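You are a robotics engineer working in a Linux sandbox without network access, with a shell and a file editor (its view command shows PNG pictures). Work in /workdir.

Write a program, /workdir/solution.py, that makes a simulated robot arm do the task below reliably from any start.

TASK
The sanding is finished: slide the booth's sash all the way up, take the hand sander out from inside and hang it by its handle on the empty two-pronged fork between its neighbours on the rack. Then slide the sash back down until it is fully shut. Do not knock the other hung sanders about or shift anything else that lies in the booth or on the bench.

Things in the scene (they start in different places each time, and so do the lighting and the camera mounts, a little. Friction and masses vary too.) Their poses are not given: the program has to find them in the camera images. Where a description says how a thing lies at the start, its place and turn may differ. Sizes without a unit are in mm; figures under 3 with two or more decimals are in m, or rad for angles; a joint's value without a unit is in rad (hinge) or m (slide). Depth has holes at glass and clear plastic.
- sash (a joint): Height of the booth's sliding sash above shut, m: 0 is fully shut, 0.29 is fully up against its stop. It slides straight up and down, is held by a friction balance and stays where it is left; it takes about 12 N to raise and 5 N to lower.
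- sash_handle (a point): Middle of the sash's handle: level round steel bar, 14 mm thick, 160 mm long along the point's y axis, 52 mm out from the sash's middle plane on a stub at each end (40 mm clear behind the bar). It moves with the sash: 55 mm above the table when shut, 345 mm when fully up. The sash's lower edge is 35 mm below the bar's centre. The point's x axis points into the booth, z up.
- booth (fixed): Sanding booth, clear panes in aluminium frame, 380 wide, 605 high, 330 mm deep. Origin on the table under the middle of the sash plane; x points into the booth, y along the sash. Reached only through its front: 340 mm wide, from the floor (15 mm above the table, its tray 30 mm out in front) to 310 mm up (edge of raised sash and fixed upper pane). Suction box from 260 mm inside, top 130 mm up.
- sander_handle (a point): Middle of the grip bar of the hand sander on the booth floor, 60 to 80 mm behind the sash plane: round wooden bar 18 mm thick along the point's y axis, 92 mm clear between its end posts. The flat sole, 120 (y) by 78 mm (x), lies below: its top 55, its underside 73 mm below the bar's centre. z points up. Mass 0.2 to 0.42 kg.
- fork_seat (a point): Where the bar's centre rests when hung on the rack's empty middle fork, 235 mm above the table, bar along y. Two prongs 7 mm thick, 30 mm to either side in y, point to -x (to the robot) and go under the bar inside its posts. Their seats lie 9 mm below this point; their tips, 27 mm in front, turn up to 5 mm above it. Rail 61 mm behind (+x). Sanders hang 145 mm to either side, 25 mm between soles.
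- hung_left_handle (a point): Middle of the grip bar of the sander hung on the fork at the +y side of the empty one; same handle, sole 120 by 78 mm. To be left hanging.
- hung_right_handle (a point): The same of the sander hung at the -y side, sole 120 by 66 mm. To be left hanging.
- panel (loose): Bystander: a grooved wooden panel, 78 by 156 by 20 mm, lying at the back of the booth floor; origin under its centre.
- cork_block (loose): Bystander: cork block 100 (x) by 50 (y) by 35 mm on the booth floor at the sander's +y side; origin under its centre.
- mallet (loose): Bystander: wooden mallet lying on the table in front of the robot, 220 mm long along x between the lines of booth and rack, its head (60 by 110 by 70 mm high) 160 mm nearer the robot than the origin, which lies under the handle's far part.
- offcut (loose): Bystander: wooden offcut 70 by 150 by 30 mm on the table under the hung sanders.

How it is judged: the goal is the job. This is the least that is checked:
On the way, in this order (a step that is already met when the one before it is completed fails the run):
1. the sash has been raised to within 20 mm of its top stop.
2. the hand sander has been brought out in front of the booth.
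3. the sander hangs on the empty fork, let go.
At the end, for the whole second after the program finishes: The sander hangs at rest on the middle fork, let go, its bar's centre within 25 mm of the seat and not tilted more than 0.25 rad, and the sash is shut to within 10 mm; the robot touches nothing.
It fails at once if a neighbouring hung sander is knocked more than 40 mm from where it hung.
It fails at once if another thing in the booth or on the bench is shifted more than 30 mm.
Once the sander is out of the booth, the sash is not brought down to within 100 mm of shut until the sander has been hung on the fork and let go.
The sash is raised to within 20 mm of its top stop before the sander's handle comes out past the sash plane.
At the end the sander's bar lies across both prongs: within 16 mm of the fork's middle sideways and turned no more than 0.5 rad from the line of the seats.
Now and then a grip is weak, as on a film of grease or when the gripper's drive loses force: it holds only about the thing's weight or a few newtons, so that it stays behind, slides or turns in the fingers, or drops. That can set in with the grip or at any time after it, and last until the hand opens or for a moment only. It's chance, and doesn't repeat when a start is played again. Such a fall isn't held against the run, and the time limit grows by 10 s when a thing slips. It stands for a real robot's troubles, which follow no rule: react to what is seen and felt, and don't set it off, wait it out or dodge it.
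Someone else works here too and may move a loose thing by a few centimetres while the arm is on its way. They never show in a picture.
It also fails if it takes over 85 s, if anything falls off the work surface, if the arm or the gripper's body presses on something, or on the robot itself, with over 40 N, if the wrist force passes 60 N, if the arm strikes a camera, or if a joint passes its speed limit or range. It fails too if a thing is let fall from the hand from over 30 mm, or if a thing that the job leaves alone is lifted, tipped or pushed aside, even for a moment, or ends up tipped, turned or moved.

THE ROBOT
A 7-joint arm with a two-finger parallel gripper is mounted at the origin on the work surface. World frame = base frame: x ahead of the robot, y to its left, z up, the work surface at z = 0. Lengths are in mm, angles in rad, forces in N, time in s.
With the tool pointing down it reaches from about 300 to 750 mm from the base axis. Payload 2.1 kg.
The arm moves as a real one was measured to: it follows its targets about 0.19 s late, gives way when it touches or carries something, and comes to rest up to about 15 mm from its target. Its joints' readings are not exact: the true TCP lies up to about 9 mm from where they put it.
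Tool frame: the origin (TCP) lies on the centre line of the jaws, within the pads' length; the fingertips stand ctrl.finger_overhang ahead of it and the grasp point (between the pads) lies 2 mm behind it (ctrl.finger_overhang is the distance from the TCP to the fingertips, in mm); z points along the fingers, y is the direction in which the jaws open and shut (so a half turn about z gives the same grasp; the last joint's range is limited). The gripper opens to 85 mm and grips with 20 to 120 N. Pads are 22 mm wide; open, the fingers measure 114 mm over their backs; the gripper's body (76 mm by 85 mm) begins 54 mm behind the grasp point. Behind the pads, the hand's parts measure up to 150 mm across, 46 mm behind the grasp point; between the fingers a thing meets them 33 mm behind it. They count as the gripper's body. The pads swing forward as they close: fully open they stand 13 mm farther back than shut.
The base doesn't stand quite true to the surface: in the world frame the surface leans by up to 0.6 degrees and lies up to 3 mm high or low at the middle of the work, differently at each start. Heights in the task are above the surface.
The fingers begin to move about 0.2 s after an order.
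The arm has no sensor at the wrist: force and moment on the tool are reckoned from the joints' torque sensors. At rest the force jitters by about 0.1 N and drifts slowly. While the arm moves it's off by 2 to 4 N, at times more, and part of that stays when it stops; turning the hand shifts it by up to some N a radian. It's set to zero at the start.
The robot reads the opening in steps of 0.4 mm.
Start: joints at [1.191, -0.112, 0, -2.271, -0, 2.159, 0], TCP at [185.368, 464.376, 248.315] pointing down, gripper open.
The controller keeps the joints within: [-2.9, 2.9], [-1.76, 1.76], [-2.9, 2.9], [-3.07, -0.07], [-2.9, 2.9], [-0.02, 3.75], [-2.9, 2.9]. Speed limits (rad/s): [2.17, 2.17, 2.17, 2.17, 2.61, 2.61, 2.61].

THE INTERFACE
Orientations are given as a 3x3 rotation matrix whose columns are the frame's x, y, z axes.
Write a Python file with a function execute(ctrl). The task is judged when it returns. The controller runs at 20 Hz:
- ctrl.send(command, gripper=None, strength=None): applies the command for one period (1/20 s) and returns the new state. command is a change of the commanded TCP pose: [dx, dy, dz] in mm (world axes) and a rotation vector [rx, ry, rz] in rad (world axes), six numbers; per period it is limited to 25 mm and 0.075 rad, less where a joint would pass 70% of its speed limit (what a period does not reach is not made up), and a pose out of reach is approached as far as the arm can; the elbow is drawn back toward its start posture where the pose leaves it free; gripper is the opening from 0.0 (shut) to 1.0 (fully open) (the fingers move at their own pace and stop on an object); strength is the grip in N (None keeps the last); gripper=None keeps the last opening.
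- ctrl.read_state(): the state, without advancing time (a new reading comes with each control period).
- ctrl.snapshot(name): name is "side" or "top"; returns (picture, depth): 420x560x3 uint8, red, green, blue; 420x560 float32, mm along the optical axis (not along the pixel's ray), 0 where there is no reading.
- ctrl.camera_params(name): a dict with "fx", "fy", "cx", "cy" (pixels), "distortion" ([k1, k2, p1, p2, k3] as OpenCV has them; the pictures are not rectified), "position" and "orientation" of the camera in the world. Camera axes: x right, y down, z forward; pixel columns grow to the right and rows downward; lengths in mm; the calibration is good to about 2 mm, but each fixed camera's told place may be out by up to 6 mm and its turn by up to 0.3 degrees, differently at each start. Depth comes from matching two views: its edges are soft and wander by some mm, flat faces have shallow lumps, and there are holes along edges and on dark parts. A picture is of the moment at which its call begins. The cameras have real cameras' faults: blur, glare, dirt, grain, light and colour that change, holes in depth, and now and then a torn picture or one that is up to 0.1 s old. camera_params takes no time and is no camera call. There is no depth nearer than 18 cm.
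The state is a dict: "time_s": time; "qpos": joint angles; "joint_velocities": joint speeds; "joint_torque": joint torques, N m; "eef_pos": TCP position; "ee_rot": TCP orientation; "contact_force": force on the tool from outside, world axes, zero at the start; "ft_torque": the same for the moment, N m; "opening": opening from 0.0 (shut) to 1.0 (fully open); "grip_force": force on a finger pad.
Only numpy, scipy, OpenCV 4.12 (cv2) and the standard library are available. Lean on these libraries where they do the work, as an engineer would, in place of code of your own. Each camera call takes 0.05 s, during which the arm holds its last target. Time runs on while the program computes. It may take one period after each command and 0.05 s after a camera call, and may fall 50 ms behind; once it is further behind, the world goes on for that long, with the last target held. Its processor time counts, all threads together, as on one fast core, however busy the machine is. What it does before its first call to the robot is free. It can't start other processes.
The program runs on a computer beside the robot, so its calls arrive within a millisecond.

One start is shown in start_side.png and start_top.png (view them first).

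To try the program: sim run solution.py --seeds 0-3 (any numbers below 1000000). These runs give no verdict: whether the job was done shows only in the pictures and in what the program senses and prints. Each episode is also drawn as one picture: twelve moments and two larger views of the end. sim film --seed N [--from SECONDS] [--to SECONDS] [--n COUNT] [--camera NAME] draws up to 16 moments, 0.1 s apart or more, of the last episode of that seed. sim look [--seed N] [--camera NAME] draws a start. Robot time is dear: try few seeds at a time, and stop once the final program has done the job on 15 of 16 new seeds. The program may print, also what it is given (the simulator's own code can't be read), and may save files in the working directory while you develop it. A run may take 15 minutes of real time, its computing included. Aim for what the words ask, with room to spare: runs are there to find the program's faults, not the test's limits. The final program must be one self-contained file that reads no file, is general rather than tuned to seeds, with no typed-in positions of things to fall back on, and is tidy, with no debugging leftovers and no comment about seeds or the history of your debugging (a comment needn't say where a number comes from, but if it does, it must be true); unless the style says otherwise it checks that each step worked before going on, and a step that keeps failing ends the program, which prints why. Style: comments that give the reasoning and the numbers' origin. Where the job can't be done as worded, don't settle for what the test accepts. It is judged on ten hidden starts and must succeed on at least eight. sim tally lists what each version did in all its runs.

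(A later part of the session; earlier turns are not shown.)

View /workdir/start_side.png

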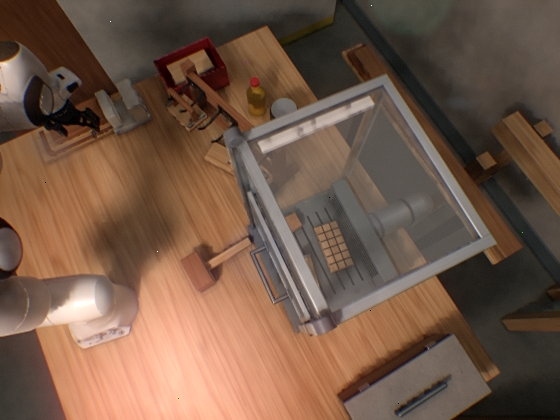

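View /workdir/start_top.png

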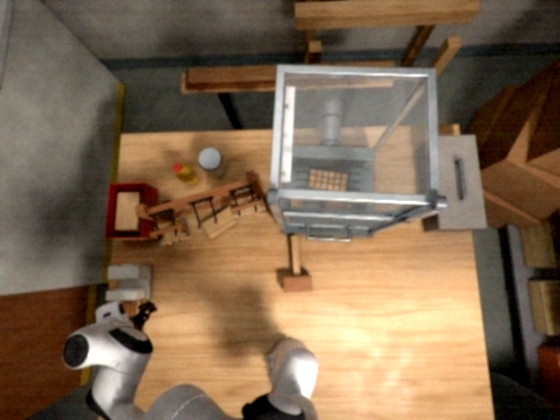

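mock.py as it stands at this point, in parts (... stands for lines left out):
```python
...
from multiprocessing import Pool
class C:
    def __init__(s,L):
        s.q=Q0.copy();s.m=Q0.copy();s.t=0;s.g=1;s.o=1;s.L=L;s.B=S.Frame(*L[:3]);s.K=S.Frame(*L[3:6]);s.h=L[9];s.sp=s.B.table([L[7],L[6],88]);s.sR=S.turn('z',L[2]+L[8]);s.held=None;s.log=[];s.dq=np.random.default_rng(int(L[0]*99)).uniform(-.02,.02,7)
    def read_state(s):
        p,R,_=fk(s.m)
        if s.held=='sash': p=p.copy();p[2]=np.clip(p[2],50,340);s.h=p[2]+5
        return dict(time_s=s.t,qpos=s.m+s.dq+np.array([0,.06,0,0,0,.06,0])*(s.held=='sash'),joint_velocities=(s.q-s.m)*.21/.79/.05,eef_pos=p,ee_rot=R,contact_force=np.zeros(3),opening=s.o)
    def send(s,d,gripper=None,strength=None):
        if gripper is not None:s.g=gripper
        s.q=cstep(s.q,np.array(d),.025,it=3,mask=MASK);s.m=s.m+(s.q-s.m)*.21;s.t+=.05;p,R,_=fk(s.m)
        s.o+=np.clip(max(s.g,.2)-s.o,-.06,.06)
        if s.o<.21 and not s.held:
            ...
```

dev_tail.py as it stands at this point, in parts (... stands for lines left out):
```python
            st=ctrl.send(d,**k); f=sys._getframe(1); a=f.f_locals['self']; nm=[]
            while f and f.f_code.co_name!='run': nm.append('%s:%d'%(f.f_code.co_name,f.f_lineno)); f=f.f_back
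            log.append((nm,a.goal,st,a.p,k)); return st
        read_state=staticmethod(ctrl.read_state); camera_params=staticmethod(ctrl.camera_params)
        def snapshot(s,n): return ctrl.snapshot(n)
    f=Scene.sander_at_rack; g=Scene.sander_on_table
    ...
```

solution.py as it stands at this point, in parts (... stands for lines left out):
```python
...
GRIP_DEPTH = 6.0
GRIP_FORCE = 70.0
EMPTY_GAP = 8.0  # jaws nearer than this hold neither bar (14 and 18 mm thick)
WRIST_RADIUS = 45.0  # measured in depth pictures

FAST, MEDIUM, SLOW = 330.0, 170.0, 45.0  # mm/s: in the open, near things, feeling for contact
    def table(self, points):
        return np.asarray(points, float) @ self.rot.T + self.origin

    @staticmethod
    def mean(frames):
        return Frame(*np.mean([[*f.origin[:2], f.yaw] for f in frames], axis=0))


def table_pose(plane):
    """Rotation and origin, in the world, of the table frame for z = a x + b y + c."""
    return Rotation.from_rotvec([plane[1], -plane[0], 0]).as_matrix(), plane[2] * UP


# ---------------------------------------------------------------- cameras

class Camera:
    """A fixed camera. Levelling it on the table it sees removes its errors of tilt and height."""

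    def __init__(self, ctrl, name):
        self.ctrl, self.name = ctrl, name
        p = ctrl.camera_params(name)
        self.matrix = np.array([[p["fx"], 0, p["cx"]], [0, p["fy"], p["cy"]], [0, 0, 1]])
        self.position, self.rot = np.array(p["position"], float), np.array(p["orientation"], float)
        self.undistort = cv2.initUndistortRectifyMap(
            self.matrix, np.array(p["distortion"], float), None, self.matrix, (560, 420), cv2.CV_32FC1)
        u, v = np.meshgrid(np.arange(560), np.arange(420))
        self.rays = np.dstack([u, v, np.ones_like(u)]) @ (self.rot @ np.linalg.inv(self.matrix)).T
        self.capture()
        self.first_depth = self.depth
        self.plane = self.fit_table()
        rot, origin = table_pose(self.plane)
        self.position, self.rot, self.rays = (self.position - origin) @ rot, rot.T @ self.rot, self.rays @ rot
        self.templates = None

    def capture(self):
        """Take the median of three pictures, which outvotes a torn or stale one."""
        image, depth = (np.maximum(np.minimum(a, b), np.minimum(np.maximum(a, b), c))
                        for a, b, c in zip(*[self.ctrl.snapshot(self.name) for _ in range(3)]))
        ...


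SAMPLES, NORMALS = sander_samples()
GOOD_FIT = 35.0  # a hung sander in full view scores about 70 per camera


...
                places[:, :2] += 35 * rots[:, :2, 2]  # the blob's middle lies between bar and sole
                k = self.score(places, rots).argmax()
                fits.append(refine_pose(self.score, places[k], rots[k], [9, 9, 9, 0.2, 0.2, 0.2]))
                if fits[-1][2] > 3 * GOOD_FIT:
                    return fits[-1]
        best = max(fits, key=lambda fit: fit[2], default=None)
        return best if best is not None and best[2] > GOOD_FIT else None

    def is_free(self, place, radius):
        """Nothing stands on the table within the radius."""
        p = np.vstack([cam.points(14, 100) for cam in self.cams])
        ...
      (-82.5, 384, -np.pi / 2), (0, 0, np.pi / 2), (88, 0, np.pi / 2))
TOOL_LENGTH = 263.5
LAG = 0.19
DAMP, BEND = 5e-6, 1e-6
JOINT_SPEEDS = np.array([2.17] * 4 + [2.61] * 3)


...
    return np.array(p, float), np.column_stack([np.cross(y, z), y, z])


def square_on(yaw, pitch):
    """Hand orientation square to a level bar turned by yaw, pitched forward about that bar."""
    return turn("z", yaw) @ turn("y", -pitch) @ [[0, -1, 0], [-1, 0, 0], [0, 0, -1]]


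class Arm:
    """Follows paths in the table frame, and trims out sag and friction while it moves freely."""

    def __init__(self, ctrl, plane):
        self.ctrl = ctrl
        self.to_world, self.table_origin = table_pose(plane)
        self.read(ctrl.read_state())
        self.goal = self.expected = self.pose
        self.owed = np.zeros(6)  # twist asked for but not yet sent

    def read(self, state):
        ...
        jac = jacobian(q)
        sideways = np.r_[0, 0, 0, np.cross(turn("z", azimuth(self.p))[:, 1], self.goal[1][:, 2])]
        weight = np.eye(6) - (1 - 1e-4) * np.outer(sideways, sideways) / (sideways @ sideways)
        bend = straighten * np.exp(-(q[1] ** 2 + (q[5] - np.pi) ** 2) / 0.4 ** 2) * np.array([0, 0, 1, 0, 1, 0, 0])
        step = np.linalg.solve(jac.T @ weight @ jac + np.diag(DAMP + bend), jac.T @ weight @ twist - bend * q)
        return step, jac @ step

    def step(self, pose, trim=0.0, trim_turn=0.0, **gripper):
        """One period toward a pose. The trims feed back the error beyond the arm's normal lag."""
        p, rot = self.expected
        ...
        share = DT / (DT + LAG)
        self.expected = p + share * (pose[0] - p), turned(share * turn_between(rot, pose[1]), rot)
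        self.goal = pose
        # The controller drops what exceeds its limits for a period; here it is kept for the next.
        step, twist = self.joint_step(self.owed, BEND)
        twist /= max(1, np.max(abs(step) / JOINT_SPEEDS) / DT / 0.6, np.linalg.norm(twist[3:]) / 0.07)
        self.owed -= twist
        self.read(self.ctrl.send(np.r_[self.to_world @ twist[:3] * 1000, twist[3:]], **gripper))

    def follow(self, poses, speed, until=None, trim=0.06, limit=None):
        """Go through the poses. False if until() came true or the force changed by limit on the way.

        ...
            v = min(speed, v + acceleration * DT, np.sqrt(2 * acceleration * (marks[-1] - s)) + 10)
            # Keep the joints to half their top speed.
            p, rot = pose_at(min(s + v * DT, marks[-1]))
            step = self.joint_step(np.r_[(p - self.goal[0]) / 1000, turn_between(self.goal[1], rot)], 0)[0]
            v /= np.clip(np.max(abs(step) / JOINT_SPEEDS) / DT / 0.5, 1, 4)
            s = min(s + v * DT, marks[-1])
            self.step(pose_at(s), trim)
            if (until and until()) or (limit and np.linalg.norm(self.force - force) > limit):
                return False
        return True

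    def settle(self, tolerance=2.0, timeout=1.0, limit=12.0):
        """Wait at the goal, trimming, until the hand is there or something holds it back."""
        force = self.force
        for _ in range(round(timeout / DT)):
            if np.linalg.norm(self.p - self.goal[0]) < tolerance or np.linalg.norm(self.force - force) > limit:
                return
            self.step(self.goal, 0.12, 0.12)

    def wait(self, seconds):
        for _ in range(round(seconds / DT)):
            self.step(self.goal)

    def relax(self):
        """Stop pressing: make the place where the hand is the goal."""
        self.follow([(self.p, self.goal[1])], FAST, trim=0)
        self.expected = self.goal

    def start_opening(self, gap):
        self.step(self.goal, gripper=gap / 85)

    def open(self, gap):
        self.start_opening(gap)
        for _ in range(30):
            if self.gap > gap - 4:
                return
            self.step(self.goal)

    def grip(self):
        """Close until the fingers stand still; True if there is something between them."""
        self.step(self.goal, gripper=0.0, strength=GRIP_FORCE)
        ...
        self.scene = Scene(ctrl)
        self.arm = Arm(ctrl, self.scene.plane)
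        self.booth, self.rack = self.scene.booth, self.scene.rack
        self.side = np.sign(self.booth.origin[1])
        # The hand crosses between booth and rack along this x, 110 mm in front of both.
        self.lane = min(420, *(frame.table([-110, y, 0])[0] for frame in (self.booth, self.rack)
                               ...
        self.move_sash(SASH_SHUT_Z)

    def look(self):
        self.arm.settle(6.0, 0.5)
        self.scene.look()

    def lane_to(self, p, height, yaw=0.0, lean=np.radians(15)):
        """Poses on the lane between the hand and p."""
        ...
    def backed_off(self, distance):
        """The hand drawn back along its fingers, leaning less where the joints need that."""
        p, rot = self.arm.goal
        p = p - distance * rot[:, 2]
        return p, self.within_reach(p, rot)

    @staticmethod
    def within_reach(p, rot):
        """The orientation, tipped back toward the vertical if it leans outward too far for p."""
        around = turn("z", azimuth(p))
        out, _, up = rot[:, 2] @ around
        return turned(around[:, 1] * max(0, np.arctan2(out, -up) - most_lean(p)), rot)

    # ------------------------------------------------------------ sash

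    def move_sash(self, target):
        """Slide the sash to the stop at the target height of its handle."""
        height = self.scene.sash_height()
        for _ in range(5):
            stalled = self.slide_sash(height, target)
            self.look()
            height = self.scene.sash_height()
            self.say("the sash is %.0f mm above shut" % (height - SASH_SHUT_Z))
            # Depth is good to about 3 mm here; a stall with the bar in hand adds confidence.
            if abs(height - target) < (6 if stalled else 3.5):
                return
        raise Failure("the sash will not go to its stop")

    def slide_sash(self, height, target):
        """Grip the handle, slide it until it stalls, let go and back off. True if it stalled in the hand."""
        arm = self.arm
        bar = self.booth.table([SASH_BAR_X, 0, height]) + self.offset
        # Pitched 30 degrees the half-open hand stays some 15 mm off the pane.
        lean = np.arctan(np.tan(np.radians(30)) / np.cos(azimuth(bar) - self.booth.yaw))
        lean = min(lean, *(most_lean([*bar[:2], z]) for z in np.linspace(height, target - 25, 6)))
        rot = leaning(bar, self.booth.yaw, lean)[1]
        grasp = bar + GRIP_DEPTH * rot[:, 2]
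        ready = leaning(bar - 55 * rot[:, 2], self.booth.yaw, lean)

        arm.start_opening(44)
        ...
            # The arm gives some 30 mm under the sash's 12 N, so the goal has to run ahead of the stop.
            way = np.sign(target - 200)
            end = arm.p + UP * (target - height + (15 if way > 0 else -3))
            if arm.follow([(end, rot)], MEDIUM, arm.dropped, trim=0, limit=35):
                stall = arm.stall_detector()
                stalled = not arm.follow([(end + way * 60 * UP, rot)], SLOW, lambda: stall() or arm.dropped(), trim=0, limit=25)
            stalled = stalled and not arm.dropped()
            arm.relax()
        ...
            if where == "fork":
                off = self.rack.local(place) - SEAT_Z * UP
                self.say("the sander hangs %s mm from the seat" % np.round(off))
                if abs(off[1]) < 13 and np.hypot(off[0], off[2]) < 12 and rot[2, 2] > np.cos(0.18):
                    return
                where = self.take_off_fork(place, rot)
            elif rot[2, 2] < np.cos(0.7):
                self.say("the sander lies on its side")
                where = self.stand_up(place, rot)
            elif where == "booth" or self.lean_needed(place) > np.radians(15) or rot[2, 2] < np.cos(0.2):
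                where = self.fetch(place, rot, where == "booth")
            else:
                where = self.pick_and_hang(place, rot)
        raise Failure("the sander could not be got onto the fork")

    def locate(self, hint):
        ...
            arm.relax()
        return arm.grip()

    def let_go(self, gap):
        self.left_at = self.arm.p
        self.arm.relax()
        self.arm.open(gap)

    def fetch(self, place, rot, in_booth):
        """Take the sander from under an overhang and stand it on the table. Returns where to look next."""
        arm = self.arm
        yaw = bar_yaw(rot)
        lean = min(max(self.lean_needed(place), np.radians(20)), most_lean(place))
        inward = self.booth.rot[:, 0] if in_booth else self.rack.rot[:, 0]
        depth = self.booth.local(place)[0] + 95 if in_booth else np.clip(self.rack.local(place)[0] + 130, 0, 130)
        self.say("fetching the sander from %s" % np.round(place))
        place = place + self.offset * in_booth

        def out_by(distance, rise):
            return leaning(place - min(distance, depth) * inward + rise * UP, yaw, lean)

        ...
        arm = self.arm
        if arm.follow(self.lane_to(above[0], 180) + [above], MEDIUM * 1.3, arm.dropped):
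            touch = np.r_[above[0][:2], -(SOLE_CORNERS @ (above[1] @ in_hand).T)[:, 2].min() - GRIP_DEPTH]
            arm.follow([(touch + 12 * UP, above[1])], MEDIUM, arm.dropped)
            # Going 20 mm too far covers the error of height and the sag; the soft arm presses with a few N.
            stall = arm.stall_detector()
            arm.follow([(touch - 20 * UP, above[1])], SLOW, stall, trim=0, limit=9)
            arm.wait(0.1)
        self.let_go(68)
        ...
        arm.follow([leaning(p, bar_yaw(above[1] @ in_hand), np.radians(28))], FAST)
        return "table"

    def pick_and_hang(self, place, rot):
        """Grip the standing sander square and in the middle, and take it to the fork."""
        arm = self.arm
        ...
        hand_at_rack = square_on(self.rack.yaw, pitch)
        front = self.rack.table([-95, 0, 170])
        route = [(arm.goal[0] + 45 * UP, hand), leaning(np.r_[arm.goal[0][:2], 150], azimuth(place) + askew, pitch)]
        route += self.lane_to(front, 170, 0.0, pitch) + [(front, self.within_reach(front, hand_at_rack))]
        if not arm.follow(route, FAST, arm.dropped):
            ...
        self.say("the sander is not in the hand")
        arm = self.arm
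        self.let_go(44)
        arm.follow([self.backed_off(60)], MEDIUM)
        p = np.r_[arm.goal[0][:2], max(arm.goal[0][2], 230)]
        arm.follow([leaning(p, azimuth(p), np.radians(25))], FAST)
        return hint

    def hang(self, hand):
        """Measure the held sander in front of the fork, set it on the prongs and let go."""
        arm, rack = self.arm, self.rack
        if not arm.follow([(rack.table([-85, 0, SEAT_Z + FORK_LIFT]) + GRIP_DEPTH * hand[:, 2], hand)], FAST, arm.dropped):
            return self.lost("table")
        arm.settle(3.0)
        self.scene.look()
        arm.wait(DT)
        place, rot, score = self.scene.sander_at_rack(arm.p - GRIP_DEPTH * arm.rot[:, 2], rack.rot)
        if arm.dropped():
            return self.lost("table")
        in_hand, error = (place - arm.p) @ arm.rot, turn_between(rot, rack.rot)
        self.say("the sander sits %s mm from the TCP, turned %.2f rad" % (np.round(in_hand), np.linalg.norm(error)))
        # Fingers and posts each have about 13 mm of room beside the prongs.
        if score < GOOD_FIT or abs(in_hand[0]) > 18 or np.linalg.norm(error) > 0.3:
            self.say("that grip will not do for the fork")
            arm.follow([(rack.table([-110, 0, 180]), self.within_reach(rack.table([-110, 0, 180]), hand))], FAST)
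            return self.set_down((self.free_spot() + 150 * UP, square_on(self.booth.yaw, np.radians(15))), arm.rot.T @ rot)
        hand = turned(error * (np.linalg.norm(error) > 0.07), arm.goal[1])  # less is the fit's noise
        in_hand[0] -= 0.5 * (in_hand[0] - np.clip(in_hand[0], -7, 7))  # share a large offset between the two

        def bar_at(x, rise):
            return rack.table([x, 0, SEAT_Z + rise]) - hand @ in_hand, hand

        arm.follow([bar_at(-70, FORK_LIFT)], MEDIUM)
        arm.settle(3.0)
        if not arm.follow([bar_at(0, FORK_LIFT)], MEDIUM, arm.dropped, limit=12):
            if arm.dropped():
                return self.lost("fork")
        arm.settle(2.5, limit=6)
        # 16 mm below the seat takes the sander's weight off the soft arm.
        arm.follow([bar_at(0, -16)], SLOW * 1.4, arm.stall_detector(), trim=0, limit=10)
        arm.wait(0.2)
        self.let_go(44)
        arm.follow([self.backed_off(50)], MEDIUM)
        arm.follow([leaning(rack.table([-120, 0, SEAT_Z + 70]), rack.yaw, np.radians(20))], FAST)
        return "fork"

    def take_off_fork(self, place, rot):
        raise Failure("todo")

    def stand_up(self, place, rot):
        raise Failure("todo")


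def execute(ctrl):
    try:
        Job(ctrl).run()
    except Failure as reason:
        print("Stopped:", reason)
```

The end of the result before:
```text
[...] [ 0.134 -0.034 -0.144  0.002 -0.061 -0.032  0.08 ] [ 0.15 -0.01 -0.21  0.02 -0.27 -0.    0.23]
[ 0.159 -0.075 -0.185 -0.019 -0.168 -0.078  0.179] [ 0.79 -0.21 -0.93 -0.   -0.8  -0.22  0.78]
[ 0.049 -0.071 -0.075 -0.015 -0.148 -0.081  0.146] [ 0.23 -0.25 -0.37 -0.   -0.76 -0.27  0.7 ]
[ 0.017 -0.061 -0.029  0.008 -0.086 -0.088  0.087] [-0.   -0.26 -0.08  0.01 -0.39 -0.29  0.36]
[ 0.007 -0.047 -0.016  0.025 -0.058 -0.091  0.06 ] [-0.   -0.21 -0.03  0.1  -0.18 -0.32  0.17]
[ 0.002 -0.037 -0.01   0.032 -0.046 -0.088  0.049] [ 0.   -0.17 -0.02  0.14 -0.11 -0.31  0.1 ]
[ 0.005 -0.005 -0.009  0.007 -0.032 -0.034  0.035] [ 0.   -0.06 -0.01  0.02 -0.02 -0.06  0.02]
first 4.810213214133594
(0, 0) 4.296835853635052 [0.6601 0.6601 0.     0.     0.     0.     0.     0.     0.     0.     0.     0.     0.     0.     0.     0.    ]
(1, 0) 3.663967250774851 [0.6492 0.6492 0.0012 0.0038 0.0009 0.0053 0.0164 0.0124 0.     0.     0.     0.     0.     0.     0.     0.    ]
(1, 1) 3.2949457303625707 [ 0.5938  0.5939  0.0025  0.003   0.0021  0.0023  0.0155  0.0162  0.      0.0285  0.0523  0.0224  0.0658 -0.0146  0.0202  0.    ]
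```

```bash
cd /workdir; cat > he.py <<'E'
import pickle,sys,numpy as np
from solution import *
np.set_printoptions(precision=1,suppress=True,linewidth=220)
def mk(o,n,im,d):
    c=Camera.__new__(Camera); c.name=n; c.matrix,c.position,c.rot=o['par'][n]; u,v=np.meshgrid(np.arange(560),np.arange(420))
    c.rays=np.dstack([u,v,np.ones_like(u)])@(c.rot@np.linalg.inv(c.matrix)).T; c.image=im; c.depth=d.astype(np.float32)/8; c.templates=None; return c
if __name__=='__main__':
 for f in sys.argv[1:]:
  o=pickle.load(open(f'data/r_{f}.pkl','rb')); W,org=table_pose(o['plane']); print(f,o['shifts'])
  for n,s,im,d in o['shots'][2:]:
    c=mk(o,n,im,d); p=(s['eef_pos']-org)@W; R=W.T@s['ee_rot']; out=[]
    g=cv2.morphologyEx(c.depth,cv2.MORPH_GRADIENT,np.ones((3,3)))
    L=(c.points(100,800,g<25)-p)@R
    for lo,hi,r in((110,160,39),(200,240,44)):
        q=L[(-L[:,2]>lo)&(-L[:,2]<hi)&(np.hypot(L[:,0],L[:,1])<62)]
        if len(q)<15: out.append('-'); continue
        x=least_squares(lambda v:np.hypot(q[:,0]-v[0],q[:,1]-v[1])-r,[0,0],loss='soft_l1',f_scale=2); out.append((len(q),x.x,round(x.fun.std(),1)))
    print(round(s['time_s'],1),n[:3],p,np.linalg.norm(s['joint_velocities']).round(2),out)
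E
python3 he.py 5667 4723
```

```text
5667 [array([-1.4, -0.1,  0. ]), array([1.4, 0.1, 0. ])]
12.5 top [ 431.2 -146.8  373.9] 0.06 ['-', (49, array([-4.1,  6.4]), np.float64(0.8))]
12.7 sid [ 431.  -146.8  374.3] 0.01 [(102, array([-5.4,  8. ]), np.float64(1.5)), (485, array([-5.7,  5.1]), np.float64(1.4))]
14.2 top [ 434.7 -147.3  171.3] 0.05 ['-', (69, array([-3.8, 11. ]), np.float64(1.2))]
14.3 sid [ 436.2 -148.   173.3] 0.0 [(70, array([-5.1,  8.3]), np.float64(1.6)), (333, array([-6.3,  6.8]), np.float64(1.4))]
23.3 top [ 442.5 -249.   174.9] 0.32 ['-', (123, array([-1.4, 11.2]), np.float64(1.8))]
23.5 sid [ 440.5 -249.6  174.1] 0.07 [(140, array([-7. ,  6.1]), np.float64(1.5)), (407, array([-3.6,  7.8]), np.float64(1.6))]
31.8 top [393.  318.2 254.6] 0.18 [(29, array([1.5, 9.1]), np.float64(1.0)), (186, array([0.5, 6.3]), np.float64(1.6))]
32.0 sid [392.7 318.3 253.7] 0.04 [(216, array([-2.7,  6.1]), np.float64(1.4)), (301, array([-0.6,  7.1]), np.float64(1.5))]
36.6 top [355.6 316.4 309.4] 0.18 ['-', (146, array([-6.4,  5. ]), np.float64(1.2))]
36.7 sid [356.8 313.1 306.9] 0.04 [(126, array([-4.9,  5.6]), np.float64(2.0)), (346, array([-2.6,  6.1]), np.float64(1.6))]
46.1 top [ 430.5 -144.2  142.5] 0.05 ['-', '-']
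46.3 sid [ 430.5 -143.2  142.3] 0.01 [(16, array([-1.9,  8.9]), np.float64(0.7)), (226, array([-5.4,  6.6]), np.float64(1.4))]
4723 [array([-0.7, -3.1,  0. ]), array([0.7, 3.1, 0. ])]
10.9 top [338.9 223.8 363.6] 0.16 ['-', (200, array([1.7, 1.1]), np.float64(1.9))]
11.1 sid [340.9 225.2 362.2] 0.06 [(170, array([-1.6, -0.7]), np.float64(1.6)), (438, array([-2.1, -0.3]), np.float64(1.5))]
12.5 top [338.8 226.7 170.8] 0.06 ['-', (110, array([2.6, 1.8]), np.float64(1.2))]
12.7 sid [340.5 227.7 172.7] 0.01 [(76, array([-0.6, -2.1]), np.float64(1.5)), (254, array([-0. , -1.3]), np.float64(1.5))]
21.7 top [335.5 247.4 160.9] 0.03 [(41, array([ 2.5, -1.6]), np.float64(1.0)), (206, array([ 1.8, -1.2]), np.float64(2.2))]
21.9 sid [335.1 247.2 160.1] 0.01 [(91, array([ 2.1, -0.4]), np.float64(1.1)), (285, array([ 1.4, -2.3]), np.float64(1.4))]
28.7 top [ 390.5 -261.9  254.1] 0.19 ['-', (204, array([ 1.6, -3. ]), np.float64(2.0))]
28.8 sid [ 389.7 -261.   253.6] 0.04 [(34, array([-6.8, -3.7]), np.float64(0.6)), (317, array([-5.7, -2.5]), np.float64(1.4))]
34.0 top [ 353.4 -256.4  303.2] 0.06 ['-', (170, array([0. , 0.2]), np.float64(1.4))]
34.2 sid [ 353.  -256.7  300.9] 0.02 [(141, array([-5. , -1.7]), np.float64(1.0)), (522, array([-6.3, -2.5]), np.float64(1.5))]
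43.6 top [336.4 228.5 149.5] 0.16 ['-', (46, array([ 3.1, -1.8]), np.float64(1.3))]
43.7 sid [335.8 228.  150.3] 0.02 [(49, array([-2.2, -3.8]), np.float64(0.9)), (222, array([-1.7, -2.6]), np.float64(1.6))]
```

```bash
cd /workdir; python3 - <<'E'
s=open('solution.py').read()
def rep(a,b,n=1):
    global s
    assert s.count(a)>=1,a
    if n==1: assert s.count(a)==1,(a,s.count(a))
    s=s.replace(a,b)
def between(a,b,new):
    global s
    i=s.index(a); j=s.index(b,i); s=s[:i]+new+s[j:]
rep("DAMP, BEND = 5e-6, 1e-6\n",'''# Feedback on the TCP's reading, per period. The wrist joints were measured to stick within
# 0.02 rad, which is 6 mm at the fingers.
GAIN_P, GAIN_I = 1.2, 0.14
# The axes on which that feedback acts; it is off where the hand is to give way.
FREE, LEVEL, SOFT = np.ones(3), np.array([1.0, 1.0, 0.0]), np.zeros(3)
''')
rep("self.goal = self.expected = self.pose\n","self.goal = self.pose\n        self.expected = [self.p, self.p]  # the goal behind one and behind two stages of lag\n        self.error = np.zeros(3)\n")
between("        bend = straighten","        return step, jac @ step",'''        # These two weights were chosen on a kinematic model of the controller.
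        bend = 1e-6 * straighten * np.exp(-(q[1] ** 2 + (q[5] - np.pi) ** 2) / 0.4 ** 2) * np.array([0, 0, 1, 0, 1, 0, 0])
        step = np.linalg.solve(jac.T @ weight @ jac + np.diag(5e-6 + bend), jac.T @ weight @ twist - bend * q)
''')
between("    def step(self, pose","        # The controller drops",'''    def step(self, pose, hold=SOFT, **gripper):
        """One period toward a pose, with feedback on the error beyond the arm's normal lag."""
        error = np.clip(self.expected[1] - self.p, -12, 12)
        feedback = hold * (GAIN_P * (error - self.error) + GAIN_I * error)
        self.owed += np.r_[(pose[0] - self.goal[0] + feedback) / 1000, turn_between(self.goal[1], pose[1])]
        self.goal, self.error = pose, error
        share = DT / (DT + LAG / 2)
        self.expected[0] = self.expected[0] + share * (pose[0] - self.expected[0])
        self.expected[1] = self.expected[1] + share * (self.expected[0] - self.expected[1])
''')
rep("self.joint_step(self.owed, BEND)","self.joint_step(self.owed, True)")
rep("turn_between(self.goal[1], rot)], 0)[0]","turn_between(self.goal[1], rot)], False)[0]")
rep("until=None, trim=0.06, limit","until=None, hold=FREE, limit")
rep("self.step(pose_at(s), trim)","self.step(pose_at(s), hold)")
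between("    def settle(","    def start_opening",'''    def settle(self, tolerance=2.0, timeout=1.0, limit=12.0):
        """Wait until the hand is at rest at the goal, or something holds it back."""
        force = self.force
        for _ in range(round(timeout / DT)):
            before = self.p
            self.step(self.goal, FREE)
            there = np.linalg.norm(self.p - self.goal[0]) < tolerance and np.linalg.norm(self.p - before) < tolerance / 4
            if there or np.linalg.norm(self.force - force) > limit:
                return

    def wait(self, seconds, hold=SOFT):
        for _ in range(round(seconds / DT)):
            self.step(self.goal, hold)

    def relax(self, hold=SOFT):
        """Stop pressing: on the axes that are not held, make the place where the hand is the goal."""
        p = np.where(hold, self.goal[0], self.p)
        self.follow([(p, self.goal[1])], FAST, hold=hold)
        self.expected, self.error = [p, p], np.clip(p - self.p, -12, 12)

''')
rep('''    def open(self, gap):''','''    def open(self, gap, hold=SOFT):''')
rep('''                return
            self.step(self.goal)

    def grip''','''                return
            self.step(self.goal, hold)

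    def grip''')
s=s.replace("trim=0, limit=35","hold=SOFT, limit=35").replace("trim=0, limit=25","hold=SOFT, limit=25").replace("trim=0, limit=9","hold=LEVEL, limit=8")
rep("and trims out sag and friction while it moves freely","and corrects for sag and friction while it moves freely")
rep('''    def let_go(self, gap):
        self.left_at = self.arm.p
        self.arm.relax()
        self.arm.open(gap)''','''    def let_go(self, gap, hold=SOFT):
        self.left_at = self.arm.p
        self.arm.relax(hold)
        self.arm.open(gap, hold)''')
rep("if fits[-1][2] > 3 * GOOD_FIT:","if fits[-1][2] > SURE_FIT:")
rep("GOOD_FIT = 35.0  # a hung sander in full view scores about 70 per camera","# A sander in full view scores about 70 per camera; other things on the bench have scored\n# up to 75 from both cameras together.\nGOOD_FIT, SURE_FIT = 35.0, 85.0")
rep('''    def is_free(self''','''    def hand_error(self, hand, shifts=(0, 0)):
        """Where the cameras see the hand's axis, less where the joints put it, in tool axes.

        Depth pictures show a bare cylinder 200 to 240 mm behind the TCP.
        """
        rings = []
        for cam, shift in zip(self.cams, shifts):
            smooth = cv2.morphologyEx(cam.depth, cv2.MORPH_GRADIENT, np.ones((3, 3), np.uint8)) < 25
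            q = (cam.points(100, 800, smooth) - shift - hand[0]) @ hand[1]
            rings.append(q[(abs(q[:, 2] + 220) < 20) & (np.hypot(q[:, 0], q[:, 1]) < WRIST_RADIUS + 18), :2])
        ring = np.vstack(rings)
        if len(ring) < 80:
            return np.zeros(3)
        fit = least_squares(lambda c: np.linalg.norm(ring - c, axis=1) - WRIST_RADIUS, [0, 0], loss="soft_l1", f_scale=2)
        return np.r_[np.clip(fit.x, -12, 12), 0]

    def is_free(self''')
rep("WRIST_RADIUS = 45.0","WRIST_RADIUS = 44.0")
rep('''        self.arm.settle(6.0, 0.5)
        self.scene.look()
''','''        self.arm.settle(4.0, 0.7)
        self.scene.look()
        self.arm.wait(DT)  # for a reading that goes with the pictures
''')
rep("if abs(off[1]) < 13 and np.hypot(off[0], off[2]) < 12 and","if abs(off[1]) < 14 and np.hypot(off[0], off[2]) < 15 and")
rep('''            elif where == "booth" or self.lean_needed(place) > np.radians(15) or rot[2, 2] < np.cos(0.2):
                where = self.fetch(place, rot, where == "booth")
            else:
                where = self.pick_and_hang(place, rot)
''','''            else:
                hand = self.square_grasp(place, rot)
                cramped = self.lean_needed(place) > outward_lean(place, hand) + 0.05
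                if where == "booth" or cramped or rot[2, 2] < np.cos(0.2):
                    where = self.fetch(place, rot)
                else:
                    where = self.pick_and_hang(place, hand)
''')
between("    @staticmethod\n    def within_reach","    # ------------------------------------------------------------ sash","")
s=s.replace("self.within_reach(","within_reach(")
rep("def square_on(",'''def outward_lean(p, rot):
    out, _, up = rot[:, 2] @ turn("z", azimuth(p))
    return np.arctan2(out, -up)


def within_reach(p, rot):
    """A pose at p with this orientation, tipped back toward the vertical if it leans outward too far."""
    return p, turned(turn("z", azimuth(p))[:, 1] * max(0, outward_lean(p, rot) - most_lean(p)), rot)


def square_on(''')
rep('''        p = p - distance * rot[:, 2]
        return p, within_reach(p, rot)''','''        return within_reach(p - distance * rot[:, 2], rot)''')
rep("def fetch(self, place, rot, in_booth):","def fetch(self, place, rot):")
between("        inward = self.booth.rot","        def out_by",'''        frame, clear = (self.booth, 95) if abs(self.booth.local(place)[1]) < 230 else (self.rack, 130)
        inward, depth = frame.rot[:, 0], max(0, frame.local(place)[0] + clear)
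        self.say("fetching the sander from %s" % np.round(place))
        place = place + self.offset

''')
rep("arm.follow([(touch + 12 * UP, above[1])], MEDIUM, arm.dropped)","arm.follow([(touch + 15 * UP, above[1])], MEDIUM, arm.dropped, limit=12)")
between("    def pick_and_hang","    def lost(",'''    @staticmethod
    def square_grasp(place, rot):
        """Hand orientation square to a standing sander's bar. Some pitch lets the cameras see past the hand."""
        askew = (bar_yaw(rot) - azimuth(place) + 1.1) % np.pi - 1.1  # see leaning()
        return square_on(azimuth(place) + askew, min(np.radians(20) * max(np.cos(askew), 0) ** 2, most_lean(place)))

    def pick_and_hang(self, place, hand):
        """Grip the standing sander in the middle of its bar and take it to the fork."""
        arm = self.arm
        self.say("picking the sander up at %s" % np.round(place))
        place = place - arm.rot @ self.scene.hand_error(arm.pose)
        yaw, pitch = np.arctan2(hand[0, 0], -hand[1, 0]), np.arccos(min(1, -hand[2, 2]))
        ready = place - 45 * hand[:, 2]
        route = self.lane_to(place, 230)
        if np.linalg.norm((arm.p - ready)[:2]) > 60 or np.linalg.norm(turn_between(arm.rot, hand)) > 0.6:
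            route.append(within_reach(ready + 60 * UP, hand))
        arm.start_opening(68)
        arm.follow(route + [within_reach(ready, hand)], FAST)
        arm.settle(4.0)
        if not self.close_on_sander((place + GRIP_DEPTH * hand[:, 2], hand)):
            return self.lost("table")

        # Carried low, a sander that slips is likely to land on its sole; at 170 mm the sole
        # passes over the mallet and the hand is still clear of the hung sanders.
        hand_at_rack = square_on(self.rack.yaw, pitch)
        front = self.rack.table([-95, 0, 170])
        route = [within_reach(arm.goal[0] + 45 * UP, hand), leaning(np.r_[arm.goal[0][:2], 160], yaw, pitch)]
        route += self.lane_to(front, 170, 0.0, pitch) + [within_reach(front, hand_at_rack)]
        if not arm.follow(route, FAST, arm.dropped):
            return self.lost("table")
        return self.hang(hand_at_rack)

''')
between("    def hang(self","def execute",'''    def hang(self, hand):
        """Measure the held sander in front of the fork, set it on the prongs and let go."""
        arm, rack, scene = self.arm, self.rack, self.scene
        if not arm.follow([(rack.table([-85, 0, SEAT_Z + FORK_LIFT]) + GRIP_DEPTH * hand[:, 2], hand)], FAST, arm.dropped):
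            return self.lost("table")
        self.look()
        if arm.dropped():
            return self.lost("table")
        fingers = scene.hand_error(arm.pose, scene.rack_shifts)
        place, rot, score = scene.sander_at_rack(arm.p + arm.rot @ (fingers - GRIP_DEPTH * UP), rack.rot)
        bar, askew = (place - arm.p) @ arm.rot, turn_between(rot, rack.rot)
        self.say("the bar sits %s mm from the TCP, turned %.2f rad" % (np.round(bar - fingers), np.linalg.norm(askew)))
        # The fingers and the sander's posts each have some 13 mm of room beside the prongs.
        if score < GOOD_FIT or abs(bar[0] - fingers[0]) > 16 or np.linalg.norm(askew) > 0.35:
            self.say("that grip will not do for the fork")
            in_hand = arm.rot.T @ (rot if score > GOOD_FIT else rack.rot)
            arm.follow([within_reach(rack.table([-110, 0, 180]), hand)], FAST, arm.dropped)
            return self.set_down(within_reach(self.free_spot() + 160 * UP, hand), in_hand)
        if np.linalg.norm(askew) > 0.12:  # less does no harm, and is much of it the fit's noise
            hand = turned(askew, arm.rot)
        bar[0] += 0.35 * (fingers[0] - bar[0])  # share the room between the two

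        def bar_at(x, rise):
            return rack.table([x, 0, SEAT_Z + rise]) - hand @ bar, hand

        arm.follow([bar_at(-65, FORK_LIFT)], MEDIUM)
        arm.settle(5.0)
        if arm.follow([bar_at(0, FORK_LIFT)], MEDIUM, arm.dropped, limit=12):
            arm.settle(limit=6)
        elif not arm.dropped():
            self.say("the sander met something on the way in")
            arm.follow([bar_at(-85, FORK_LIFT)], MEDIUM, arm.dropped)
            return self.set_down(within_reach(self.free_spot() + 160 * UP, hand), arm.rot.T @ rack.rot)
        if arm.dropped():
            return self.lost("fork")
        # Going 14 mm below the seat takes the sander's weight off the soft arm.
        arm.follow([bar_at(0, -14)], SLOW, arm.stall_detector(), hold=LEVEL, limit=7)
        arm.wait(0.2, LEVEL)
        self.let_go(44, LEVEL)
        arm.follow([self.backed_off(50)], MEDIUM)
        arm.follow([leaning(rack.table([-120, 0, SEAT_Z + 70]), rack.yaw, np.radians(20))], FAST)
        return "fork"

    def rehang(self, place):
        """Take a badly hung sander off the fork, fingers between the prongs, and hang it again."""
        arm, rack = self.arm, self.rack
        hand = square_on(rack.yaw, np.radians(20))
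        x, y, z = rack.local(place)
        grasp = rack.table([x, np.clip(y, -6, 6), z]) + GRIP_DEPTH * hand[:, 2]
        grasp -= arm.rot @ self.scene.hand_error(arm.pose, self.scene.rack_shifts)
        arm.follow([(grasp - 55 * hand[:, 2], hand)], FAST)
        arm.settle(4.0)
        if not self.close_on_sander((grasp, hand)):
            return self.lost("fork")
        raised = grasp + UP * max(8, SEAT_Z + FORK_LIFT - z)
        arm.follow([(raised, hand)], MEDIUM / 2, arm.dropped, limit=15)
        arm.settle(4.0)
        if arm.dropped() or not arm.follow([(raised - (85 + x) * rack.rot[:, 0], hand)], MEDIUM, arm.dropped, limit=15):
            return self.lost("fork")
        return self.hang(hand)

    def stand_up(self, place, rot):
        """Tip a toppled sander back onto its sole by pushing the sole's upper edge with shut fingers."""
        arm = self.arm
        way = -rot[:, 2] * LEVEL / np.hypot(*rot[:2, 2])  # from the bar toward the sole
        body, corners = place + SAMPLES[:len(NORMALS)] @ rot.T, place + SOLE_CORNERS @ rot.T
        corners = corners[np.argsort(corners[:, 2])]
        pivot, height = corners[:2].mean(axis=0), corners[2:, 2].mean() - 20
        # Start behind all that reaches up to the fingertips; stop with the sole 35 degrees past
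        # upright, well over its balance (the sole is 18 mm thick, half a finger 11 mm).
        start = ((body[body[:, 2] > height - 6] - pivot) @ way).min() - 27
        end = (height - pivot[2]) * np.tan(np.radians(35)) - 18 - 11
        lean = max(self.lean_needed(pivot * LEVEL + height * UP), np.radians(5))
        pivot = pivot - arm.rot @ self.scene.hand_error(arm.pose) * LEVEL

        def tips_at(along, rise):
            p = pivot * LEVEL + along * way + (height + rise) * UP
            p, hand = leaning(p, azimuth(way) - np.pi / 2, lean)
            return p - self.overhang * hand[:, 2], hand

        arm.start_opening(0)
        arm.follow(self.lane_to(place, 230) + [tips_at(start, 90)], FAST)
        if arm.follow([tips_at(start, 0)], MEDIUM, limit=10):
            arm.settle(4.0, limit=6)
            arm.follow([tips_at(end, 0)], SLOW * 1.5, limit=12)
            arm.settle(4.0, limit=6)
        self.left_at = arm.p
        arm.follow([self.backed_off(70)], MEDIUM)
        self.clear_view()
        return "booth" if self.is_at_booth(place + 60 * way) else "table"


''')
rep("where = self.take_off_fork(place, rot)","where = self.rehang(place)")
rep('''        arm.follow([self.backed_off(60)], MEDIUM)
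        p = np.r_[arm.goal[0][:2], max(arm.goal[0][2], 230)]
        arm.follow([leaning(p, azimuth(p), np.radians(25))], FAST)
        return hint
''','''        arm.follow([self.backed_off(60)], MEDIUM)
        self.clear_view()
        return hint

    def clear_view(self):
        """Draw the hand up and back to the lane, leaning, so that the cameras see what is under it."""
        x, y, z = self.arm.goal[0]
        p = np.array([min(x, self.lane), y, max(z, 230)])
        self.arm.follow([leaning(p, azimuth(p), np.radians(22))], FAST)
''')
rep("        self.side = np.sign","        self.overhang = ctrl.finger_overhang\n        self.side = np.sign")
open('solution.py','w').write(s)
s=open('mock.py').read()
s=s.replace("class C:\n","class C:\n    finger_overhang=17\n").replace("    def is_free","    rack_shifts=(0,0)\n    def hand_error(s,*a): return np.zeros(3)\n    def is_free")
s=s.replace("s.m=s.m+(s.q-s.m)*.21;","s.f=s.f+(s.q-s.f)*.4;e=s.f-s.m;s.v=np.sign(e)*np.maximum(abs(e)-FR,0)*.33;s.m=s.m+s.v;").replace("joint_velocities=(s.q-s.m)*.21/.79/.05","joint_velocities=s.v/.05").replace("s.m=Q0.copy();","s.m=Q0.copy();s.f=Q0.copy();s.v=np.zeros(7);").replace("class C:","FR=np.array([.006,.004,.006,.005,.02,.02,.02])\nclass C:")
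open('mock.py','w').write(s)
s=open('dev_tail.py').read()
s=s.replace("read_state=staticmethod","finger_overhang=ctrl.finger_overhang; read_state=staticmethod")
open('dev_tail.py','w').write(s)
E
OMP_NUM_THREADS=1 python3 mock.py 160
```

```text
0 [470. 183.] 40.2 0.6 {'slide_sash clr': -4, 'close_on_sander clr': 4, 'fetch clr': 3} False
1 [ 483. -315.] 41.7 0.8 {'slide_sash clr': -9, 'relax clr': -6, 'open clr': -7} False
2 [567. 188.] 40.1 0.4 {'open clr': -3, 'slide_sash clr': -4} False
4 [587. 230.] 39.8 0.4 {'open clr': -3, 'slide_sash clr': -4} False
5 [529. 288.] 40.1 0.6 {'relax clr': -3, 'open clr': -4, 'slide_sash clr': -5} False
6 [ 511. -197.] 40.8 0.6 {'slide_sash clr': -3} False
8 [505. 323.] 40.4 0.8 {'slide_sash clr': -8, 'relax clr': -6, 'open clr': -6} False
9 [ 540. -186.] 40.7 0.6 {'slide_sash clr': -3} False
10 [569. 170.] 39.7 0.5 {'open clr': -3, 'slide_sash clr': -5} False
11 [ 540. -227.] 41.7 0.7 {'slide_sash clr': -4, 'pick_and_hang j4': 4} False
12 [489. 315.] 40.7 0.9 {'slide_sash clr': -6, 'open clr': -4, 'close_on_sander clr': 2, 'fetch clr': 2} False
15 [508. 289.] 40.1 0.8 {'slide_sash clr': -5, 'open clr': -3} False
17 [535. 161.] 40.0 0.7 {'slide_sash clr': -6, 'relax clr': -4, 'open clr': -5} False
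18 [500. 270.] 40.7 0.6 {'slide_sash clr': -8, 'relax clr': -5, 'open clr': -6} False
19 [499. 311.] 40.7 0.8 {'slide_sash clr': -6, 'open clr': -4, 'relax clr': -3} False
20 [480. 220.] 39.3 0.9 {'relax clr': -3, 'open clr': -4, 'slide_sash clr': -5} False
21 [ 554. -248.] 41.5 0.6 {'slide_sash clr': -4, 'open clr': -3} False
22 [476. 169.] 39.8 0.5 {'open clr': -3, 'slide_sash clr': -4} False
25 [492. 130.] 40.2 1.0 {'pick_and_hang j4': 12} False
26 [473. 176.] 40.7 1.1 {'slide_sash clr': -6, 'relax clr': -4, 'open clr': -4} False
29 [530. 229.] 39.5 0.7 {'slide_sash clr': -3} False
31 [549. 143.] 40.2 0.8 {'slide_sash clr': -4, 'open clr': -3} False
32 [512. 242.] 40.6 0.8 {'slide_sash clr': -6, 'relax clr': -4, 'open clr': -5} False
34 [ 495. -300.] 41.3 0.5 {'slide_sash clr': -4} False
35 [ 582. -219.] 41.1 0.4 {'slide_sash clr': -6, 'relax clr': -4, 'open clr': -4} False
36 [ 577. -208.] 40.6 0.4 {'slide_sash clr': -5, 'relax clr': -3, 'open clr': -3} False
38 [ 555. -179.] 40.6 0.6 {'slide_sash clr': -4, 'relax clr': -3, 'open clr': -3} False
39 [482. 235.] 39.9 0.9 {'slide_sash clr': -6, 'relax clr': -4, 'open clr': -5} False
41 [481. 280.] 39.8 1.0 {'slide_sash clr': -3} False
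42 [ 572. -216.] 41.3 0.5 {'slide_sash clr': -5, 'relax clr': -3, 'open clr': -4} False
43 [468. 139.] 41.4 0.5 {'slide_sash clr': -4, 'pick_and_hang j4': 11} False
44 [516. 180.] 39.4 0.6 {'slide_sash clr': -4} False
45 [560. 233.] 39.7 0.5 {'slide_sash clr': -3} False
47 [ 523. -277.] 40.8 0.7 {'slide_sash clr': -4, 'open clr': -3} False
48 [ 529. -246.] 42.0 0.7 {'slide_sash clr': -7, 'relax clr': -5, 'open clr': -5} False
50 [533. 293.] 39.6 0.7 {'open clr': -3, 'slide_sash clr': -4} False
52 [530. 242.] 40.2 0.5 {'slide_sash clr': -3} False
53 [506. 270.] 40.2 0.8 {'slide_sash clr': -5, 'open clr': -3} False
55 [492. 300.] 40.7 0.7 {'slide_sash clr': -7, 'relax clr': -5, 'open clr': -6} False
56 [ 588. -133.] 40.7 0.5 {'slide_sash clr': -5, 'relax clr': -3, 'open clr': -3} False
57 [ 570. -221.] 40.7 0.5 {'slide_sash clr': -5, 'relax clr': -3, 'open clr': -4} False
58 [495. 302.] 40.4 0.9 {'slide_sash clr': -7, 'relax clr': -5, 'open clr': -5} False
59 [480. 291.] 40.0 1.0 {'slide_sash clr': -5, 'relax clr': -3, 'open clr': -4} False
60 [ 472. -135.] 41.5 0.5 {'slide_sash clr': -4, 'pick_and_hang j4': 6} False
61 [ 549. -281.] 41.3 0.5 {'slide_sash clr': -7, 'relax clr': -5, 'open clr': -6} False
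62 [ 563. -276.] 41.3 0.5 {'slide_sash clr': -5, 'relax clr': -3, 'open clr': -4} False
63 [ 490. -323.] 41.7 0.4 {'slide_sash clr': -8, 'relax clr': -6, 'open clr': -7} False
64 [473. 232.] 39.8 0.7 {'slide_sash clr': -4, 'open clr': -3} False
66 [474. 265.] 39.7 0.5 {'open clr': -3, 'slide_sash clr': -4} False
68 [ 549. -295.] 41.8 0.6 {'open clr': -3, 'slide_sash clr': -4} False
69 [ 573. -233.] 40.8 0.5 {'slide_sash clr': -6, 'relax clr': -4, 'open clr': -5} False
70 [505. 271.] 40.1 0.9 {'slide_sash clr': -5, 'relax clr': -3, 'open clr': -4} False
71 [560. 233.] 39.7 0.6 {'open clr': -3, 'slide_sash clr': -4} False
72 [494. 131.] 40.6 0.6 {'pick_and_hang j4': 8} False
73 [499. 189.] 39.6 0.4 {'pick_and_hang j4': 10, 'slide_sash j6': 1} False
74 [ 550. -232.] 41.5 0.6 {'slide_sash clr': -6, 'relax clr': -4, 'open clr': -5} False
75 [548. 160.] 40.3 0.6 {'slide_sash clr': -8, 'relax clr': -6, 'open clr': -7} False
78 [530. 308.] 40.0 0.7 {'relax clr': -3, 'open clr': -3, 'slide_sash clr': -4} False
79 [ 580. -144.] 40.4 0.5 {'slide_sash clr': -5, 'open clr': -3} False
80 [470. 134.] 40.9 1.0 {'open clr': -3, 'slide_sash clr': -4} False
82 [492. 297.] 40.4 0.8 {'slide_sash clr': -4, 'open clr': -3} False
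83 [544. 139.] 40.6 0.5 {'set_down j6': 3} False
85 [523. 222.] 40.0 0.9 {'slide_sash clr': -4} False
87 [487. 283.] 39.6 0.8 {'relax clr': -3, 'open clr': -4, 'slide_sash clr': -5} False
88 [551. 267.] 39.3 0.6 {'open clr': -3, 'slide_sash clr': -4} False
89 [556. 280.] 40.4 0.5 {'relax clr': -3, 'open clr': -4, 'slide_sash clr': -5} False
90 [530. 263.] 39.7 0.5 {'relax clr': -3, 'open clr': -3, 'slide_sash clr': -5} False
92 [ 509. -145.] 40.8 0.5 {'pick_and_hang j4': 6} False
93 [522. 236.] 39.6 0.7 {'slide_sash clr': -3} False
94 [ 555. -284.] 40.7 0.5 {'slide_sash clr': -5, 'relax clr': -3, 'open clr': -3} False
95 [ 493. -308.] 41.5 0.8 {'slide_sash clr': -7, 'relax clr': -5, 'open clr': -5} False
96 [534. 273.] 39.9 0.6 {'relax clr': -3, 'open clr': -3, 'slide_sash clr': -5} False
98 [ 474. -296.] 41.7 0.8 {'slide_sash clr': -7, 'relax clr': -5, 'open clr': -5} False
99 [529. 240.] 39.1 0.7 {'slide_sash clr': -3} False
100 [501. 246.] 40.2 0.6 {'relax clr': -3, 'open clr': -4, 'slide_sash clr': -5} False
101 [ 563. -200.] 41.0 0.5 {'relax clr': -3, 'open clr': -3, 'slide_sash clr': -5} False
102 [ 568. -244.] 41.0 0.5 {'open clr': -3, 'slide_sash clr': -4} False
104 [492. 265.] 40.8 0.9 {'slide_sash clr': -8, 'relax clr': -5, 'open clr': -6} False
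105 [ 477. -323.] 41.4 0.8 {'slide_sash clr': -5, 'relax clr': -3, 'open clr': -3} False
106 [480. 138.] 41.6 1.0 {'slide_sash clr': -6, 'relax clr': -3, 'open clr': -4} False
107 [ 528. -223.] 41.0 0.6 {'slide_sash clr': -6, 'relax clr': -4, 'open clr': -5} False
110 [554. 230.] 40.1 0.7 {'slide_sash clr': -3} False
111 [ 528. -163.] 40.4 0.4 {'slide_sash clr': -4} False
114 [ 519. -158.] 40.8 0.5 {'slide_sash clr': -4} False
115 [533. 248.] 39.6 0.8 {'open clr': -3, 'slide_sash clr': -4} False
116 [ 585. -301.] 41.7 0.5 {'open clr': -3, 'slide_sash clr': -4} False
117 [ 541. -161.] 39.9 0.7 {'slide_sash clr': -3} False
118 [ 500. -313.] 41.3 0.6 {'slide_sash clr': -7, 'relax clr': -5, 'open clr': -5} False
119 [ 567. -273.] 40.6 0.5 {'open clr': -3, 'slide_sash clr': -4} False
126 [ 473. -314.] 41.1 0.8 {'slide_sash clr': -6, 'relax clr': -4, 'open clr': -4} False
127 [502. 171.] 39.2 1.0 {'slide_sash clr': -3} False
128 [519. 222.] 39.9 0.8 {'slide_sash clr': -3, 'pick_and_hang j4': 4} False
130 [503. 145.] 39.7 0.9 {'slide_sash clr': -3} False
132 [558. 287.] 39.7 0.6 {'slide_sash clr': -3} False
133 [510. 230.] 39.4 0.9 {'slide_sash clr': -3} False
134 [533. 228.] 39.7 0.8 {'slide_sash clr': -4} False
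135 [ 578. -185.] 40.7 0.4 {'slide_sash clr': -6, 'relax clr': -4, 'open clr': -5} False
136 [480. 144.] 41.3 0.7 {'slide_sash clr': -6, 'relax clr': -3, 'open clr': -4, 'pick_and_hang j4': 9} False
138 [535. 283.] 39.7 0.7 {'open clr': -3, 'slide_sash clr': -4} False
140 [553. 251.] 40.1 0.4 {'relax clr': -3, 'open clr': -3, 'slide_sash clr': -5} False
143 [528. 320.] 40.6 0.6 {'open clr': -3, 'slide_sash clr': -4} False
146 [518. 204.] 39.4 0.7 {'slide_sash clr': -3} False
147 [ 544. -283.] 41.1 0.6 {'slide_sash clr': -7, 'relax clr': -5, 'open clr': -5} False
148 [ 557. -237.] 41.2 0.6 {'slide_sash clr': -6, 'relax clr': -4, 'open clr': -5} False
151 [554. 200.] 39.7 0.6 {'slide_sash clr': -6, 'relax clr': -4, 'open clr': -5} False
155 [ 510. -292.] 41.9 0.8 {'slide_sash clr': -8, 'relax clr': -6, 'open clr': -6} False
156 [477. 131.] 40.6 0.9 {'relax clr': -3, 'open clr': -3, 'slide_sash clr': -5} False
157 [ 514. -298.] 42.1 0.7 {'slide_sash clr': -7, 'relax clr': -5, 'open clr': -5} False
158 [ 539. -282.] 41.7 0.6 {'slide_sash clr': -7, 'relax clr': -5, 'open clr': -6} False
159 [510. 242.] 40.4 0.7 {'slide_sash clr': -7, 'relax clr': -5, 'open clr': -5} False
  9.3 s: the sash is 290 mm above shut
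 11.1 s: fetching the sander from [540. 163.  88.]
 19.9 s: picking the sander up at [363. 267.  73.]
 26.2 s: the bar sits [ 0. -0. -6.] mm from the TCP, turned 0.07 rad
 30.9 s: the sander hangs [1. 1. 0.] mm from the seat
 40.2 s: the sash is 0 mm above shut
 40.488749999999996
```

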